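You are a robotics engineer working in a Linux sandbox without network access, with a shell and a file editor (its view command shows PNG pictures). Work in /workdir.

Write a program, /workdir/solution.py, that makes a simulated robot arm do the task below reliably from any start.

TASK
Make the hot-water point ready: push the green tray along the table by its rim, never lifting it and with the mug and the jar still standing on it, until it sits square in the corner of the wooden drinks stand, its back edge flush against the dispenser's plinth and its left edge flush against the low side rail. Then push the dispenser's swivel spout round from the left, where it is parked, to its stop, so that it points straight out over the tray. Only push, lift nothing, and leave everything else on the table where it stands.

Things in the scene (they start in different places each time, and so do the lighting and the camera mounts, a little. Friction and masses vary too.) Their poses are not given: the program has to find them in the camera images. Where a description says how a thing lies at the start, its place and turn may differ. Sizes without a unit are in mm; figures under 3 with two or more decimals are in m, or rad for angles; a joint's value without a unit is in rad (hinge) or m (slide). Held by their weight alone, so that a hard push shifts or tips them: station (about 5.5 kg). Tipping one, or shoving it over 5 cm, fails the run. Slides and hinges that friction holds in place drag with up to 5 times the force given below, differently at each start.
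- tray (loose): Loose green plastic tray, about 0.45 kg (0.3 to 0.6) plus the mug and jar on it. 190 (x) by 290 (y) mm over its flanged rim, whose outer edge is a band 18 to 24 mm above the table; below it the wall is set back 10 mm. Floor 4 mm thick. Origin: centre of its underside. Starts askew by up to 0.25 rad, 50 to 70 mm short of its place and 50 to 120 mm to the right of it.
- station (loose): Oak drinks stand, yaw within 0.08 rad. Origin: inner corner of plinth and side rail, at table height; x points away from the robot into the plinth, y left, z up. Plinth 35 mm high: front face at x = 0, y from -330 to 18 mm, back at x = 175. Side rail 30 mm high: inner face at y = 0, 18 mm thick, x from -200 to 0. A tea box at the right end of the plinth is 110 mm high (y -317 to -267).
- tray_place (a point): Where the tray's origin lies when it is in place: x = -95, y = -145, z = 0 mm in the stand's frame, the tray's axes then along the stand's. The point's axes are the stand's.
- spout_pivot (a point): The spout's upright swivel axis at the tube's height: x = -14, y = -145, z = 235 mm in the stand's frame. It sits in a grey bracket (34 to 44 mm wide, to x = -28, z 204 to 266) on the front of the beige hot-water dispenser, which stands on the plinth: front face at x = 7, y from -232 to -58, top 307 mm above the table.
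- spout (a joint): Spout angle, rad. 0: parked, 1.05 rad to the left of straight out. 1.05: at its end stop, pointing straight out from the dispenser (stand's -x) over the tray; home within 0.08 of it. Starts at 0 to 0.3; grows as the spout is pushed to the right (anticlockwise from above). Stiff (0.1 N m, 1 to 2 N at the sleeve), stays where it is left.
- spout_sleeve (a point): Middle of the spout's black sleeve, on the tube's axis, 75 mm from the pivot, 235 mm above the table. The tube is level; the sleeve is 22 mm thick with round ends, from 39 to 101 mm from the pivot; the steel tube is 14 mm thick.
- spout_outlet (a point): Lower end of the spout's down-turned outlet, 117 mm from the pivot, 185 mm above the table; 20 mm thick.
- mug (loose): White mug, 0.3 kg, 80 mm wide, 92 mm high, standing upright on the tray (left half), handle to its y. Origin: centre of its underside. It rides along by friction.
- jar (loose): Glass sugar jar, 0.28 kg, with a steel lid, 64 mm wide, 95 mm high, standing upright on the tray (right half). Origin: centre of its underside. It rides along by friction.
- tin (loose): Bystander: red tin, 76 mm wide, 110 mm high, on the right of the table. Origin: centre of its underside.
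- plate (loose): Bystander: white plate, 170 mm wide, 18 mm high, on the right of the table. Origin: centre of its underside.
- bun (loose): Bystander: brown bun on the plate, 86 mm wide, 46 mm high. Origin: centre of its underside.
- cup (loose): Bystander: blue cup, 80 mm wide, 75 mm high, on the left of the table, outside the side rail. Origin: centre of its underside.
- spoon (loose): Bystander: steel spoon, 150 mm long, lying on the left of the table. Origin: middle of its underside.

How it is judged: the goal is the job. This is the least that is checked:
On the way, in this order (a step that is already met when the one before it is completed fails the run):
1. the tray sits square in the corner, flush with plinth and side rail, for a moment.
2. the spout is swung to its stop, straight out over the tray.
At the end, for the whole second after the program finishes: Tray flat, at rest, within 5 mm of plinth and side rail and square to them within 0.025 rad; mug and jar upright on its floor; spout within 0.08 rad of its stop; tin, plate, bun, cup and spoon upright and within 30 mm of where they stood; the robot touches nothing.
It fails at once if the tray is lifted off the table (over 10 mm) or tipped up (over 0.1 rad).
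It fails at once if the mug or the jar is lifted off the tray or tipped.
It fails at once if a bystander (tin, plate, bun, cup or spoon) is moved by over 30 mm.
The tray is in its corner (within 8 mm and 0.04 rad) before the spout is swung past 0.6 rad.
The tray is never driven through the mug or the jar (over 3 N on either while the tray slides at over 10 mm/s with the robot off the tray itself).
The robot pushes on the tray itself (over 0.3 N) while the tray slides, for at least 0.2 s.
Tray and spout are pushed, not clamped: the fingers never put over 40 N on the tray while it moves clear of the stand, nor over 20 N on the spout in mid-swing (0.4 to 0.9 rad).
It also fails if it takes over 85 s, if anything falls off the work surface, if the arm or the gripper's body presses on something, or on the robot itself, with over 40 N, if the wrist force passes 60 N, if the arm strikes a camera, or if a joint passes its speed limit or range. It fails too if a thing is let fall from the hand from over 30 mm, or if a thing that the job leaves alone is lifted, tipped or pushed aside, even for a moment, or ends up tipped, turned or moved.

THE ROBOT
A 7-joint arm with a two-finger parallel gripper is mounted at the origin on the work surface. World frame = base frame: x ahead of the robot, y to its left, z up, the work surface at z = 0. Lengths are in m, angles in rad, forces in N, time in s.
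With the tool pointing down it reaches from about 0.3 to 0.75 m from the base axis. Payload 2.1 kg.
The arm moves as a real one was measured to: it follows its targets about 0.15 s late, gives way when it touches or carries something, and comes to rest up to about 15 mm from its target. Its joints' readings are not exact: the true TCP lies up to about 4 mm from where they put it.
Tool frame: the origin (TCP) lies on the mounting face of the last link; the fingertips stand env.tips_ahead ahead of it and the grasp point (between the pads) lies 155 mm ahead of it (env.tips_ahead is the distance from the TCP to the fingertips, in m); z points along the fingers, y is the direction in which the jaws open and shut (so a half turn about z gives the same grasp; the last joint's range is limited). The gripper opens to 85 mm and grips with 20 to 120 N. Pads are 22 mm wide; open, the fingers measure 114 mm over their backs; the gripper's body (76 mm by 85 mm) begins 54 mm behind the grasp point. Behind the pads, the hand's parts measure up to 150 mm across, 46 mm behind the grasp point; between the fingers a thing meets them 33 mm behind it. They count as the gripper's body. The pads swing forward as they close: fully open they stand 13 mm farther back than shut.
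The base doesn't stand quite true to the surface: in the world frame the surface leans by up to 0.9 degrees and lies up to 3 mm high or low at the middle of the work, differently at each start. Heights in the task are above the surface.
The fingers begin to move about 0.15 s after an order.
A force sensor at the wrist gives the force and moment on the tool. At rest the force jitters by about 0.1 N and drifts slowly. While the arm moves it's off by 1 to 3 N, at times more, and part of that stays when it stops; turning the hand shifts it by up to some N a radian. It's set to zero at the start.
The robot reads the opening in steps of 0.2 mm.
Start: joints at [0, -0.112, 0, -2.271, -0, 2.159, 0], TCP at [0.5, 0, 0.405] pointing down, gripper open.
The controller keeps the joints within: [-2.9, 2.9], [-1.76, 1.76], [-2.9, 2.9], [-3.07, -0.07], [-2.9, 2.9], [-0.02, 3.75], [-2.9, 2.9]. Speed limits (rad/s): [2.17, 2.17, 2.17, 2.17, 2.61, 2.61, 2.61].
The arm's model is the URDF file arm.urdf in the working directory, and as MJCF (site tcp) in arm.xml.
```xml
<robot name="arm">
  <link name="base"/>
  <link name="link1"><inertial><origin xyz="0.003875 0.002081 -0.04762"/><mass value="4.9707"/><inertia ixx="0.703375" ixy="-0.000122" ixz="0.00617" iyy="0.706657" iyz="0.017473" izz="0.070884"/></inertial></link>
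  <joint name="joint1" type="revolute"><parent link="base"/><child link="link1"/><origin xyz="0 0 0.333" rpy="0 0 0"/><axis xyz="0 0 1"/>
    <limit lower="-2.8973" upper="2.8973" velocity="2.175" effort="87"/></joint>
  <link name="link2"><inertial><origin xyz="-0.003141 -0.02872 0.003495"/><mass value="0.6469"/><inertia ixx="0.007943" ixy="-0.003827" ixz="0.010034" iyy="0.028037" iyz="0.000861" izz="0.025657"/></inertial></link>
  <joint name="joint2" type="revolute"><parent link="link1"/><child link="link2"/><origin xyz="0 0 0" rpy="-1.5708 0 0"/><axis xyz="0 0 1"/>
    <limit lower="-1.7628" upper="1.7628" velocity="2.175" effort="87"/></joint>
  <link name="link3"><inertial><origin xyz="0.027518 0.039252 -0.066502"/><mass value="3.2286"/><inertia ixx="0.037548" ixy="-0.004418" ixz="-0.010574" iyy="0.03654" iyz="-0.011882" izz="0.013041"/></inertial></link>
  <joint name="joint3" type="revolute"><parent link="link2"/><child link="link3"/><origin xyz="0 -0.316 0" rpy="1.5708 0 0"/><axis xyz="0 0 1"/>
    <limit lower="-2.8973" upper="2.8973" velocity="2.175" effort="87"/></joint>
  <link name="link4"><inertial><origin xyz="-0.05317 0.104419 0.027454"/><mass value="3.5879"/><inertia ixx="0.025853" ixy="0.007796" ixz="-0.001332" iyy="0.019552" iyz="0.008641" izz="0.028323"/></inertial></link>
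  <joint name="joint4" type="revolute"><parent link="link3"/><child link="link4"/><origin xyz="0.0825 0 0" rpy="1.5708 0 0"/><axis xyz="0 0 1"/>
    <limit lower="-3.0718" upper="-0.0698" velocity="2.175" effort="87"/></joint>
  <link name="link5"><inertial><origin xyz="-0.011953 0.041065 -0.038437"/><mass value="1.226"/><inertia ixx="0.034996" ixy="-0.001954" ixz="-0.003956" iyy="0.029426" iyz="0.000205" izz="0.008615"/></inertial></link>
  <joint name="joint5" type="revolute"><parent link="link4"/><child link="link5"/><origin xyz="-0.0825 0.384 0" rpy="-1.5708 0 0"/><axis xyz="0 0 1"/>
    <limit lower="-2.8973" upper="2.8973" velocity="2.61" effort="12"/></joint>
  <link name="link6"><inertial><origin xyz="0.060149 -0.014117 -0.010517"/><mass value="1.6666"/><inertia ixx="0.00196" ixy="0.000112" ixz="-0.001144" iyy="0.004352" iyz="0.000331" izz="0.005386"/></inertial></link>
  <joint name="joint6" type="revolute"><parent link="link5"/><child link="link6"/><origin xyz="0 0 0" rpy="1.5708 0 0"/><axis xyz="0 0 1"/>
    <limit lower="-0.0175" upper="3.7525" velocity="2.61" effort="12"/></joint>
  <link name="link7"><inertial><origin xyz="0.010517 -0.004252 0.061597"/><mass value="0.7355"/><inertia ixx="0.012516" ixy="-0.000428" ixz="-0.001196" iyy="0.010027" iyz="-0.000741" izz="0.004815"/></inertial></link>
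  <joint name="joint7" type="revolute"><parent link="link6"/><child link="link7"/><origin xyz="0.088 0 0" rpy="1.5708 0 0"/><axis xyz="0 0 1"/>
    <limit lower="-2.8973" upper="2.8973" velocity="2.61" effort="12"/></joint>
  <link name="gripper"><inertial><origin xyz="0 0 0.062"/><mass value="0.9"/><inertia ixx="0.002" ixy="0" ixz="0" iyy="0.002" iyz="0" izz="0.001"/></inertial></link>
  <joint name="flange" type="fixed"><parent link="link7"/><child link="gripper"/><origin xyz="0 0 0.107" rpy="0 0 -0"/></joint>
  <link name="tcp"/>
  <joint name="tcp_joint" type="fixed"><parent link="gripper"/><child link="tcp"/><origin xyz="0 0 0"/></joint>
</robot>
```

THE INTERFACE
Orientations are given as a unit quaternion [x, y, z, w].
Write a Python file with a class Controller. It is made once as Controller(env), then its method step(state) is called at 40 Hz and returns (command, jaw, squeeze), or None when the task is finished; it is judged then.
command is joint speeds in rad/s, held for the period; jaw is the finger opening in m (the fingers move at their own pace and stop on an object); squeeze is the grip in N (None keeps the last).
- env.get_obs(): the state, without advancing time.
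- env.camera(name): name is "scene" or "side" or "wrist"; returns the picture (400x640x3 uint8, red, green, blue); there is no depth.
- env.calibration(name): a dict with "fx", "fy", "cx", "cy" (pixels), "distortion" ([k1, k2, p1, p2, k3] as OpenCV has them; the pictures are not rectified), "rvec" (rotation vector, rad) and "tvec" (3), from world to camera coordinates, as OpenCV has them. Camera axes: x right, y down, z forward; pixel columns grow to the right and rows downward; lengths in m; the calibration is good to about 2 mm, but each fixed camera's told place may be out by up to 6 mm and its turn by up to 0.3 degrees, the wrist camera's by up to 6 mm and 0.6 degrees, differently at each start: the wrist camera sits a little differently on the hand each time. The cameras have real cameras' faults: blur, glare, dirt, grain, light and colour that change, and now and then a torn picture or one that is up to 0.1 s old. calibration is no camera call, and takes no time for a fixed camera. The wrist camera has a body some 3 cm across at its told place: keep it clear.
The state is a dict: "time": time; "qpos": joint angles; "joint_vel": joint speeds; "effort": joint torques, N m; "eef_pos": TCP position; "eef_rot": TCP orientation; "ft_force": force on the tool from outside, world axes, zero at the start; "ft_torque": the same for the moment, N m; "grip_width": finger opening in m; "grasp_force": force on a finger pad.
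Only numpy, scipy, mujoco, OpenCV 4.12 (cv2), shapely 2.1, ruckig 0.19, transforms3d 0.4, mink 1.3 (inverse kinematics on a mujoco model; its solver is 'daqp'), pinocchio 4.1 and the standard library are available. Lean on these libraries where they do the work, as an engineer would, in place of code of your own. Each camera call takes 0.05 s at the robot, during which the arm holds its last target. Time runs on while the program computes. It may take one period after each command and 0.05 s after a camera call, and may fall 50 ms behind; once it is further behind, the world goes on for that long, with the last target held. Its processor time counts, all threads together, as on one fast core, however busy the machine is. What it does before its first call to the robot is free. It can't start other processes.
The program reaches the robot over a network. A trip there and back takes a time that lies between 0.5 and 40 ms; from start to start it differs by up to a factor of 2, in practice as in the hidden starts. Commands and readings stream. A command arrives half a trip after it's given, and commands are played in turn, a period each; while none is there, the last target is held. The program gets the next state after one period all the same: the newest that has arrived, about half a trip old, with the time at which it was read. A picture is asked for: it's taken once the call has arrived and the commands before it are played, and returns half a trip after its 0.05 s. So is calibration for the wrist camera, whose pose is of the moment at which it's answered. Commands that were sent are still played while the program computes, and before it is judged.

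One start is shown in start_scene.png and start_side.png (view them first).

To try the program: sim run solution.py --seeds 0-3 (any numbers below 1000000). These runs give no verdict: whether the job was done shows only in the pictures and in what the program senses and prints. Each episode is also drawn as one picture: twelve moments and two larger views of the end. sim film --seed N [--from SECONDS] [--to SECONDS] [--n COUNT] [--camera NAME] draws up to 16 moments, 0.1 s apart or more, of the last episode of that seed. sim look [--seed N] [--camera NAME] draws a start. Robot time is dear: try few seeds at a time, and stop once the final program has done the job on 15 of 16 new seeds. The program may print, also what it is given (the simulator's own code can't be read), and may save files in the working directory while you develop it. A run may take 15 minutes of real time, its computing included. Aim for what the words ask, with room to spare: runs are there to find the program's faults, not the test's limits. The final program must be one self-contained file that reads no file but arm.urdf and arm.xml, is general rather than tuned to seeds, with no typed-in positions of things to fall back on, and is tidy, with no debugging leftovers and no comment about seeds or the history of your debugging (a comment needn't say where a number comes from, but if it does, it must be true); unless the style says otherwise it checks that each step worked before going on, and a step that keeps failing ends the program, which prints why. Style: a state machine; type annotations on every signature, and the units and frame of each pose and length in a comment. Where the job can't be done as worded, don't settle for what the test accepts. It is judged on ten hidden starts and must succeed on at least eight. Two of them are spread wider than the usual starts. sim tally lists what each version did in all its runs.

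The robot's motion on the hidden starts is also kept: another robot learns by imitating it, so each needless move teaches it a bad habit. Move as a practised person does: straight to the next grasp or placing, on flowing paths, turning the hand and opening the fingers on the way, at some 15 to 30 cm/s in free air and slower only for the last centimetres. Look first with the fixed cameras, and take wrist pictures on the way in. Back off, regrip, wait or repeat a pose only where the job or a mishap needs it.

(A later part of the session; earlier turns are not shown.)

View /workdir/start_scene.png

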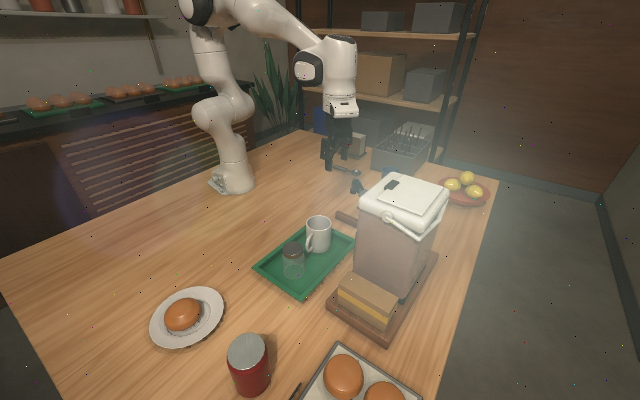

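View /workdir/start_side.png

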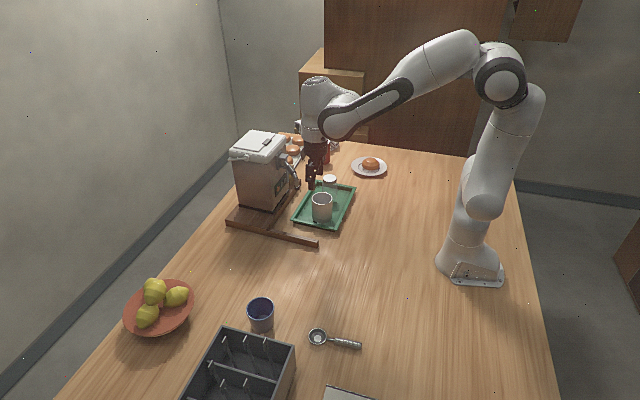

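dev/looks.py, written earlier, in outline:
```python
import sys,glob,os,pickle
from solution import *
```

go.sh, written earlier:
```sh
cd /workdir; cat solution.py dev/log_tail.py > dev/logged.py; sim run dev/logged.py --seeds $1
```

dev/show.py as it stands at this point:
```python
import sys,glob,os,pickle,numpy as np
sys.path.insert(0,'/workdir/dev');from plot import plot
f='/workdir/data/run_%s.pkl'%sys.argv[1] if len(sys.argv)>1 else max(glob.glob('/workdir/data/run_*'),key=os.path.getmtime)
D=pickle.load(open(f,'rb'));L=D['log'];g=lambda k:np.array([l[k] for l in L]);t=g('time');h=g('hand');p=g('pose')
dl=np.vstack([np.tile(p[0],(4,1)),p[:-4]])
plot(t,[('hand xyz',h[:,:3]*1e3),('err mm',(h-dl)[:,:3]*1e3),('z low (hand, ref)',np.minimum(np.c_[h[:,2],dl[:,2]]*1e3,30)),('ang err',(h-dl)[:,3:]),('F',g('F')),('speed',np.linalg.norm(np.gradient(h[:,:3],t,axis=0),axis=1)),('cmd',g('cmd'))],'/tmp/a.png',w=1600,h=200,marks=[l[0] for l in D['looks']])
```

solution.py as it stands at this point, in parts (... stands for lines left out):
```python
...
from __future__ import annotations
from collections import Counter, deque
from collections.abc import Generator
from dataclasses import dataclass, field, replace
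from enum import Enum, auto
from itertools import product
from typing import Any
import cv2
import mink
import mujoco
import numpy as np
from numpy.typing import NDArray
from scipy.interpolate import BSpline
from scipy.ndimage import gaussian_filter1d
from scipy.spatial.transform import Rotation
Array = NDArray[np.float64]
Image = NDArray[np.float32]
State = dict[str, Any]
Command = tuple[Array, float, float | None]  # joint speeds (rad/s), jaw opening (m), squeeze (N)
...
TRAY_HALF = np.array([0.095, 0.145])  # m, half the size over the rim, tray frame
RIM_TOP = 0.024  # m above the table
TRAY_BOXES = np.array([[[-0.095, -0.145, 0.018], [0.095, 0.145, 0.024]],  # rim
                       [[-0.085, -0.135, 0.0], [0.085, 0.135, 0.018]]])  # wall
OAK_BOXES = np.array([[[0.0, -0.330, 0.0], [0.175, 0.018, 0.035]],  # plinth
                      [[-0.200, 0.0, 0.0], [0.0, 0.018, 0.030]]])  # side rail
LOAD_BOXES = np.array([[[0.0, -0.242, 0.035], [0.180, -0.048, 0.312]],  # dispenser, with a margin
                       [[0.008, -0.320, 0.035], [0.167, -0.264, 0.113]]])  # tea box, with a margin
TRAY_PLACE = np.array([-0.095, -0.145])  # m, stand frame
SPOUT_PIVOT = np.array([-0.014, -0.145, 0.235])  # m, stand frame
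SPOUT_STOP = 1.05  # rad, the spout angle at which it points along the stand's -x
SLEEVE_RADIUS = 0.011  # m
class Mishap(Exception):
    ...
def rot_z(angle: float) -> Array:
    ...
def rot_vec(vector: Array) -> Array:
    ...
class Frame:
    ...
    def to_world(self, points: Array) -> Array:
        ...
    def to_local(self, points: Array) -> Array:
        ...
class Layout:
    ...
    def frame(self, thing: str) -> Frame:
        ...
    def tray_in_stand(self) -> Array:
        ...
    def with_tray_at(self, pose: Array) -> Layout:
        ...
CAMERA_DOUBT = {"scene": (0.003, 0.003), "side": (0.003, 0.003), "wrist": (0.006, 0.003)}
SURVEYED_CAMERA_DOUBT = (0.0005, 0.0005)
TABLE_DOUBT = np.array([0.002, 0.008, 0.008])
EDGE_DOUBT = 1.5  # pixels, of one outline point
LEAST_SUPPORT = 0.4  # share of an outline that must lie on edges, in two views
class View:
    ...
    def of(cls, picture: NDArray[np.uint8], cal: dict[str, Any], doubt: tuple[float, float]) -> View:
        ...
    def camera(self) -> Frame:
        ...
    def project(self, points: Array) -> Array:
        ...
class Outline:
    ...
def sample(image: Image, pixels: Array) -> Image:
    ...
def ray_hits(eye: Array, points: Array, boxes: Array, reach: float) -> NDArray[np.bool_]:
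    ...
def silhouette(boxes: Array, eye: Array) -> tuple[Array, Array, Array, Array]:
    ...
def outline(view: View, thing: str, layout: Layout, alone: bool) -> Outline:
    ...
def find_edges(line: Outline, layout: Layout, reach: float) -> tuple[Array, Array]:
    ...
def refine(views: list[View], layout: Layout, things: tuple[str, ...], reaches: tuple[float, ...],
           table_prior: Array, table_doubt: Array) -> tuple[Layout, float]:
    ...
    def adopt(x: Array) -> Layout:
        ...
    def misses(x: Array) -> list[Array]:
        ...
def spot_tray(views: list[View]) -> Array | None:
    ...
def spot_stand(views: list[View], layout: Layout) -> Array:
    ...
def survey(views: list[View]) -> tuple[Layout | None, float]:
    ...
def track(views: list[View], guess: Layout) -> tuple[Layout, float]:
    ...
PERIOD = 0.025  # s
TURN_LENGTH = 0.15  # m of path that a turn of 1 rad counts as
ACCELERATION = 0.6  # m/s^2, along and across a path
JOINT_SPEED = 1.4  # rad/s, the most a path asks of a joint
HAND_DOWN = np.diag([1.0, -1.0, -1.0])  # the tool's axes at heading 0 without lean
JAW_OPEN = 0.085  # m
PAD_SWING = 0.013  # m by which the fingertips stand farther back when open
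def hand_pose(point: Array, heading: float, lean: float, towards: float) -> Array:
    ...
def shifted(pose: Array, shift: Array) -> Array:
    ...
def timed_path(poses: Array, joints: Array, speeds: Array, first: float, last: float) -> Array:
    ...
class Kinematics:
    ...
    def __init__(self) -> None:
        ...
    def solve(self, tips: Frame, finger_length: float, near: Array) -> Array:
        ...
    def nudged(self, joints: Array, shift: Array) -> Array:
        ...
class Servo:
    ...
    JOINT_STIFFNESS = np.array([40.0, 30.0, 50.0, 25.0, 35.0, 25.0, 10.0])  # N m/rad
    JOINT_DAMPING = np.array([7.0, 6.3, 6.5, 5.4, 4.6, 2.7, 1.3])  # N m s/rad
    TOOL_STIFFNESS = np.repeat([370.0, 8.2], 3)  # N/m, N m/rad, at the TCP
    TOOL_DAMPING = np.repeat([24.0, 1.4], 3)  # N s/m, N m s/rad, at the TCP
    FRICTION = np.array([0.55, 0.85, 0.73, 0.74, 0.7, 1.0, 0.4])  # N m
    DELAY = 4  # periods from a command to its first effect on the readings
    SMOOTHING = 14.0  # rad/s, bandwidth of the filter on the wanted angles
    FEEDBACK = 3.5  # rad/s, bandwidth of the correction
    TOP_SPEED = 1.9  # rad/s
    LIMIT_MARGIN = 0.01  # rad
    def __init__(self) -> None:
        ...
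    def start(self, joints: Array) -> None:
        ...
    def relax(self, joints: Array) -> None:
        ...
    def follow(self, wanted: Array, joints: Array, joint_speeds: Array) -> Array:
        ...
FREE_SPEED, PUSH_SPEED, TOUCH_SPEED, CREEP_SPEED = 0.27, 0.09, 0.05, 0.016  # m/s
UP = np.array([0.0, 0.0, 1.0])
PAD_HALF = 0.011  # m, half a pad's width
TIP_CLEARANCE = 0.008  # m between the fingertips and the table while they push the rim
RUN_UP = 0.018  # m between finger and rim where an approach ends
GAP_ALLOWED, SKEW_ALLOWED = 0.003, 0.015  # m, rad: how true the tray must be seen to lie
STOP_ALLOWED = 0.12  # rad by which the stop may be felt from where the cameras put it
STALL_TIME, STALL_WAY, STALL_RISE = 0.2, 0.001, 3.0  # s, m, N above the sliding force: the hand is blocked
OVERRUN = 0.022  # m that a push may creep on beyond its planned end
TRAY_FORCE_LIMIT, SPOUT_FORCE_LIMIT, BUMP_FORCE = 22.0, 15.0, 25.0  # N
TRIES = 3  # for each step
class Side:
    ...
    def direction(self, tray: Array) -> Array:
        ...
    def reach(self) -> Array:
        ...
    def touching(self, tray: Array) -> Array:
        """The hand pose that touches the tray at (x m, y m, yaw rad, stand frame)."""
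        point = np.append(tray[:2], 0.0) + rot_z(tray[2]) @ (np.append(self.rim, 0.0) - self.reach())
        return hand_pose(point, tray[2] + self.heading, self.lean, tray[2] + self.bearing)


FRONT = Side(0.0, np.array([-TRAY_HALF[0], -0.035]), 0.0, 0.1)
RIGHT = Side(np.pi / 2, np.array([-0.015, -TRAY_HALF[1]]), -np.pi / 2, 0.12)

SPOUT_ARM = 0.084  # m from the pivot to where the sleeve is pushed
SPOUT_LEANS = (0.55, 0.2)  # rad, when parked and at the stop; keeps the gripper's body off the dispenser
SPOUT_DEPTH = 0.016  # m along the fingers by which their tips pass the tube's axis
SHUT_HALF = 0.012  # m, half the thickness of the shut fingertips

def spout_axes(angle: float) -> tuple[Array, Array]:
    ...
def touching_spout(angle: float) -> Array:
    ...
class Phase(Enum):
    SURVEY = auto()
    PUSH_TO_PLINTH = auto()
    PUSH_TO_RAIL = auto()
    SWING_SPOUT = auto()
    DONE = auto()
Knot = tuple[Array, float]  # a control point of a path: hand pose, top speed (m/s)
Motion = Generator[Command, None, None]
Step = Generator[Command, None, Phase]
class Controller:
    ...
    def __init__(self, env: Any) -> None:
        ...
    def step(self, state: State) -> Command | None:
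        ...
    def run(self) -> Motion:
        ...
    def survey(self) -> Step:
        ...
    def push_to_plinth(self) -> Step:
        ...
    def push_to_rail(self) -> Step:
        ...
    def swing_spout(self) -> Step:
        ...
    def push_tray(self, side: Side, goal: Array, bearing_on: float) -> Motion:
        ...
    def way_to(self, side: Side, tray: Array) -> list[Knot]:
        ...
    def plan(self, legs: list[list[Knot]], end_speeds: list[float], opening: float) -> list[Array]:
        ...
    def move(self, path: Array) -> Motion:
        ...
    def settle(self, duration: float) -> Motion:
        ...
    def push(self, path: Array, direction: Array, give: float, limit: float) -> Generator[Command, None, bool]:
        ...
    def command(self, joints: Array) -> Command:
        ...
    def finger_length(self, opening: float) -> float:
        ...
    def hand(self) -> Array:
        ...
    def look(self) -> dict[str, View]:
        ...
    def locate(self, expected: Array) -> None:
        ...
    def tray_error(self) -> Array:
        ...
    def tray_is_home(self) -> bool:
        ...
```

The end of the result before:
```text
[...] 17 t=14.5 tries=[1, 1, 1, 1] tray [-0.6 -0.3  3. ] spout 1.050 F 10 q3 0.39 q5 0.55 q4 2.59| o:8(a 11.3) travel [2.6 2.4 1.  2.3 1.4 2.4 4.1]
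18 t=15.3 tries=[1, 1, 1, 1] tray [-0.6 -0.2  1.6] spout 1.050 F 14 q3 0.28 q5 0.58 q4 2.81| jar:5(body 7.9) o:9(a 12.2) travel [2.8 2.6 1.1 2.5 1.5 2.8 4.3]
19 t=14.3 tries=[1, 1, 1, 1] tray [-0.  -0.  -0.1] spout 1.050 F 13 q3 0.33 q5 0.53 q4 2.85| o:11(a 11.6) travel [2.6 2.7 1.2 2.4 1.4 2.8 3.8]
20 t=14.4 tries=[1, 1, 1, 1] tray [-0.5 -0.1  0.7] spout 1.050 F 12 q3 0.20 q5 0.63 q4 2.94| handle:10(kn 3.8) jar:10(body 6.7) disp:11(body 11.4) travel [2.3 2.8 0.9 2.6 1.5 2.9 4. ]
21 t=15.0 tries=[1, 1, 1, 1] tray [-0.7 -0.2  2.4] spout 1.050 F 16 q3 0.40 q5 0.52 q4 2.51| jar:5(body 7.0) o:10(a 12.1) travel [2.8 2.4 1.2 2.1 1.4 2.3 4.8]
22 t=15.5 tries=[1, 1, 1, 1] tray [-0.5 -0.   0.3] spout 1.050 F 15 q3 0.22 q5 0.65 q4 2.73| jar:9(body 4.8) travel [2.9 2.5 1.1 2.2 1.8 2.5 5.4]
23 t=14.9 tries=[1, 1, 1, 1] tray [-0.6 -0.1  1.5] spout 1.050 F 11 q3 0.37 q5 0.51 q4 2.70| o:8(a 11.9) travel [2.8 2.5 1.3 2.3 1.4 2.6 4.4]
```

```bash
cd /workdir; sed -i 's/-np.pi \/ 2, 0.12)/-np.pi \/ 2, 0.16)/' solution.py; rm data/run_0.pkl; sh dev/go.sh 4-6; sh dev/go.sh 1
cat > dev/audit.py <<'E'
# offline audit of logged runs: looks, forces, final spout angle from the last pictures
import sys,glob,os,pickle
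sys.path.insert(0,'/workdir/dev');from looks import *
def spout(V,L):
    F=L.frame('stand');A=np.arange(-.1,1.2,.01);sc=np.zeros((len(V),len(A)))
    for j,(v,im) in enumerate(V):
        g=cv2.GaussianBlur(np.log(cv2.medianBlur(im,3).astype(np.float32)+10),(0,0),1.0)
        for k,a in enumerate(A):
            al,_=spout_axes(a);P=[];Q=[]
            for pts,ax,r in ((SPOUT_PIVOT+np.linspace(.05,.09,12)[:,None]*al,al,.011),(SPOUT_PIVOT+.117*al-np.linspace(.018,.036,5)[:,None]*UP,UP,.007),(SPOUT_PIVOT+.117*al-np.linspace(.042,.049,3)[:,None]*UP,UP,.01)):
                n=np.cross(ax,pts-F.to_local(v.camera().pos));n/=np.linalg.norm(n,axis=1)[:,None]
                for sg in (1,-1): P.append(pts+sg*n*(r-.002));Q.append(pts+sg*n*(r+.002))
            p,q=(sample(g,v.project(F.to_world(np.vstack(x)))[None])[0] for x in (P,Q))
            sc[j,k]=np.nanmean(np.clip(np.linalg.norm(p-q,axis=1),0,.5))
    return A[np.argmax(sc.sum(0))],A[np.argmax(sc,1)]
tiles=[]
for f in sorted(glob.glob('/workdir/data/run_*'),key=os.path.getmtime)[-int(sys.argv[1]):]:
    print(f);replay(f);D=pickle.load(open(f,'rb'));t,n,lay=D['looks'][-1];sh=D['shots'][n:n+3]
    V=[View.of(im,c,CAMERA_DOUBT[nm]) for nm,im,c in sh];L,_=track(V,Layout(**lay))
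    g=lambda k:np.array([l[k] for l in D['log']]);F=g('F');h=g('hand')
    print('   spout by sight',*spout([(v,s[1]) for v,s in zip(V,sh)],L),'Fxy max %.1f Fz %.1f..%.1f zmin %.1f'%(np.linalg.norm(F[:,:2],axis=1).max(),F[:,2].min(),F[:,2].max(),h[:,2].min()*1e3))
    tiles.append(np.hstack([cv2.resize(sh[2][1][:330,120:520,::-1],None,fx=1,fy=1),cv2.resize(sh[1][1][110:310,190:380,::-1],(313,330))]))
while len(tiles)%2: tiles.append(tiles[0]*0)
cv2.imwrite('/tmp/c.png',np.vstack([np.hstack(tiles[i:i+2]) for i in range(0,len(tiles),2)]))
E
python dev/audit.py 4
```

View /tmp/c.png

```text
seed 4: ran (15.31 s, 0.09 s of it while the program computed)
  peaks (forces smoothed over 0.04 s; joint_speed as a share of its limit): {'wrist_N': 9.57, 'joint_speed': 0.54}
  printed:
    Tray: 0.3 mm from the plinth, 37.5 mm from the rail, -0.003 rad askew.
    Tray: -0.3 mm from the plinth, 1.4 mm from the rail, 0.011 rad askew.
    Spout: the hand met a stop at 1.05 rad.
    Done: the tray is in its corner and the spout at its stop.
    /workdir/data/run_3700660.pkl
seed 5: ran (15.82 s, 0.09 s of it while the program computed)
  peaks (forces smoothed over 0.04 s; joint_speed as a share of its limit): {'wrist_N': 9.65, 'joint_speed': 0.57}
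  printed:
    Tray: -3.9 mm from the plinth, 68.0 mm from the rail, 0.010 rad askew.
    Tray: -7.8 mm from the plinth, -5.1 mm from the rail, -0.004 rad askew.
    Spout: the hand met a stop at 1.05 rad.
    Done: the tray is in its corner and the spout at its stop.
    /workdir/data/run_3999150.pkl
seed 6: ran (18.2 s, 0.12 s of it while the program computed)
  peaks (forces smoothed over 0.04 s; joint_speed as a share of its limit): {'wrist_N': 11.23, 'joint_speed': 0.55}
  printed:
    Tray: -0.6 mm from the plinth, 46.1 mm from the rail, 0.001 rad askew.
    Tray: -0.6 mm from the plinth, 0.9 mm from the rail, 0.015 rad askew.
    Tray: 0.5 mm from the plinth, -0.6 mm from the rail, 0.008 rad askew.
    Spout: the hand met a stop at 1.08 rad.
    Done: the tray is in its corner and the spout at its stop.
    /workdir/data/run_3893591.pkl
seed 4 drawn, picture: /workdir/pics/film_15_4.png
seed 5 drawn, picture: /workdir/pics/film_15_5.png
seed 6 drawn, picture: /workdir/pics/film_15_6.png
3 run
seed 1: ran (18.13 s, 0.13 s of it while the program computed)
  peaks (forces smoothed over 0.04 s; joint_speed as a share of its limit): {'wrist_N': 9.69, 'joint_speed': 0.55}
  printed:
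    Tray: -3.2 mm from the plinth, 36.9 mm from the rail, -0.003 rad askew.
    Tray: 3.1 mm from the plinth, 0.4 mm from the rail, 0.000 rad askew.
    Tray: -2.7 mm from the plinth, -2.4 mm from the rail, 0.003 rad askew.
    Spout: the hand met a stop at 1.02 rad.
    Done: the tray is in its corner and the spout at its stop.
    /workdir/data/run_3904817.pkl
seed 1 drawn, picture: /workdir/pics/film_16_1.png
1 run
/workdir/data/run_3700660.pkl
0 0.0 rel [-64.66 -63.93 183.81] stand [699.51  82.9  -67.43] sup 0.78 wrist [-0.19  6.96 -0.95  2.49 -1.22 -1.59]
1 4.2 rel [ -0.37 -37.46  -3.46] stand [698.08  82.47 -63.15] sup 0.68 wrist [-0.89  3.8   0.06  1.73 -2.29 -2.04]
2 7.6 rel [ 0.64 -1.61 11.  ] stand [695.83  82.35 -62.14] sup 0.83 wrist [-0.78  0.31  0.21 -0.93  2.17 -2.31]
3 13.8 rel [-1.83 -0.47  9.44] stand [698.5   82.62 -66.74] sup 0.80 wrist [-0.17  5.92 -0.98  2.11 -1.79 -2.96]
   spout by sight 1.0299999999999994 [1.02 1.01 1.03] Fxy max 8.2 Fz -2.3..3.9 zmin 9.5
/workdir/data/run_3999150.pkl
0 0.0 rel [ -65.22  -90.91 -230.37] stand [667.35  77.26 -37.17] sup 0.79 wrist [-5.62  1.26 -9.09 -0.05  2.98 -0.83]
1 4.0 rel [  3.43 -68.36   9.46] stand [663.68  78.4  -46.65] sup 0.51 wrist [-1.75 -1.34 -0.04 -0.32  2.16  1.88]
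2 8.0 rel [ 8.71  4.36 -4.36] stand [658.61  78.38 -39.57] sup 0.72 wrist [-0.36 -0.43 -3.38 -1.26  2.04 -3.6 ]
3 14.3 rel [ 2.27  3.49 -0.02] stand [664.51  78.15 -45.54] sup 0.77 wrist [-3.48  2.89 -5.49 -0.11  1.67  1.25]
   spout by sight 1.0199999999999994 [1.06 1.02 1.02] Fxy max 10.7 Fz -2.4..2.7 zmin 8.7
/workdir/data/run_3893591.pkl
0 0.0 rel [-59.47 -71.86  84.84] stand [616.67 228.74 -19.67] sup 0.66 wrist [-0.64  4.73 -3.6   1.18 -1.89  3.94]
1 3.9 rel [  0.65 -46.06   0.57] stand [615.86 229.12 -18.44] sup 0.54 wrist [ 0.15 -1.58 -2.   -1.31 -3.78  0.46]
2 7.3 rel [ 0.88 -0.76 15.75] stand [612.4  228.96 -20.91] sup 0.72 wrist [ 3.    1.71  0.04  0.9  -1.83  0.76]
3 10.4 rel [-0.37  0.39 14.89] stand [615.56 228.85 -17.99] sup 0.59 wrist [ 1.6   2.44 -0.57  1.76 -2.47  0.85]
4 16.7 rel [-0.87 -0.61  7.76] stand [615.77 228.62 -20.35] sup 0.83 wrist [ 0.24  6.   -4.42  0.24 -2.17  3.61]
   spout by sight 1.0399999999999994 [1.04 1.04 1.04] Fxy max 12.6 Fz -3.1..6.0 zmin 8.8
/workdir/data/run_3904817.pkl
0 0.0 rel [-63.1  -61.66  23.05] stand [714.75 155.27  70.33] sup 0.77 wrist [ 0.52  6.24 -3.65  2.32 -1.6  -0.03]
1 3.8 rel [  3.21 -37.27  -1.99] stand [711.34 155.    72.89] sup 0.73 wrist [-0.46  1.02 -0.77  0.55 -2.11  0.74]
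2 7.4 rel [-3.07 -0.4   0.25] stand [712.19 155.1   78.19] sup 0.90 wrist [ 2.26  3.9   5.49  3.14  1.53 -0.63]
3 10.6 rel [2.69 2.31 3.72] stand [710.85 154.87  74.1 ] sup 0.57 wrist [ 0.35  1.33 -0.75  1.02 -1.84  1.43]
4 16.6 rel [1.75 1.29 3.53] stand [712.48 154.56  71.03] sup 0.83 wrist [ 0.26  6.75 -3.58  2.06 -1.53  1.17]
   spout by sight 1.0199999999999994 [0.99 1.   1.03] Fxy max 9.6 Fz -3.4..5.0 zmin 8.8
```

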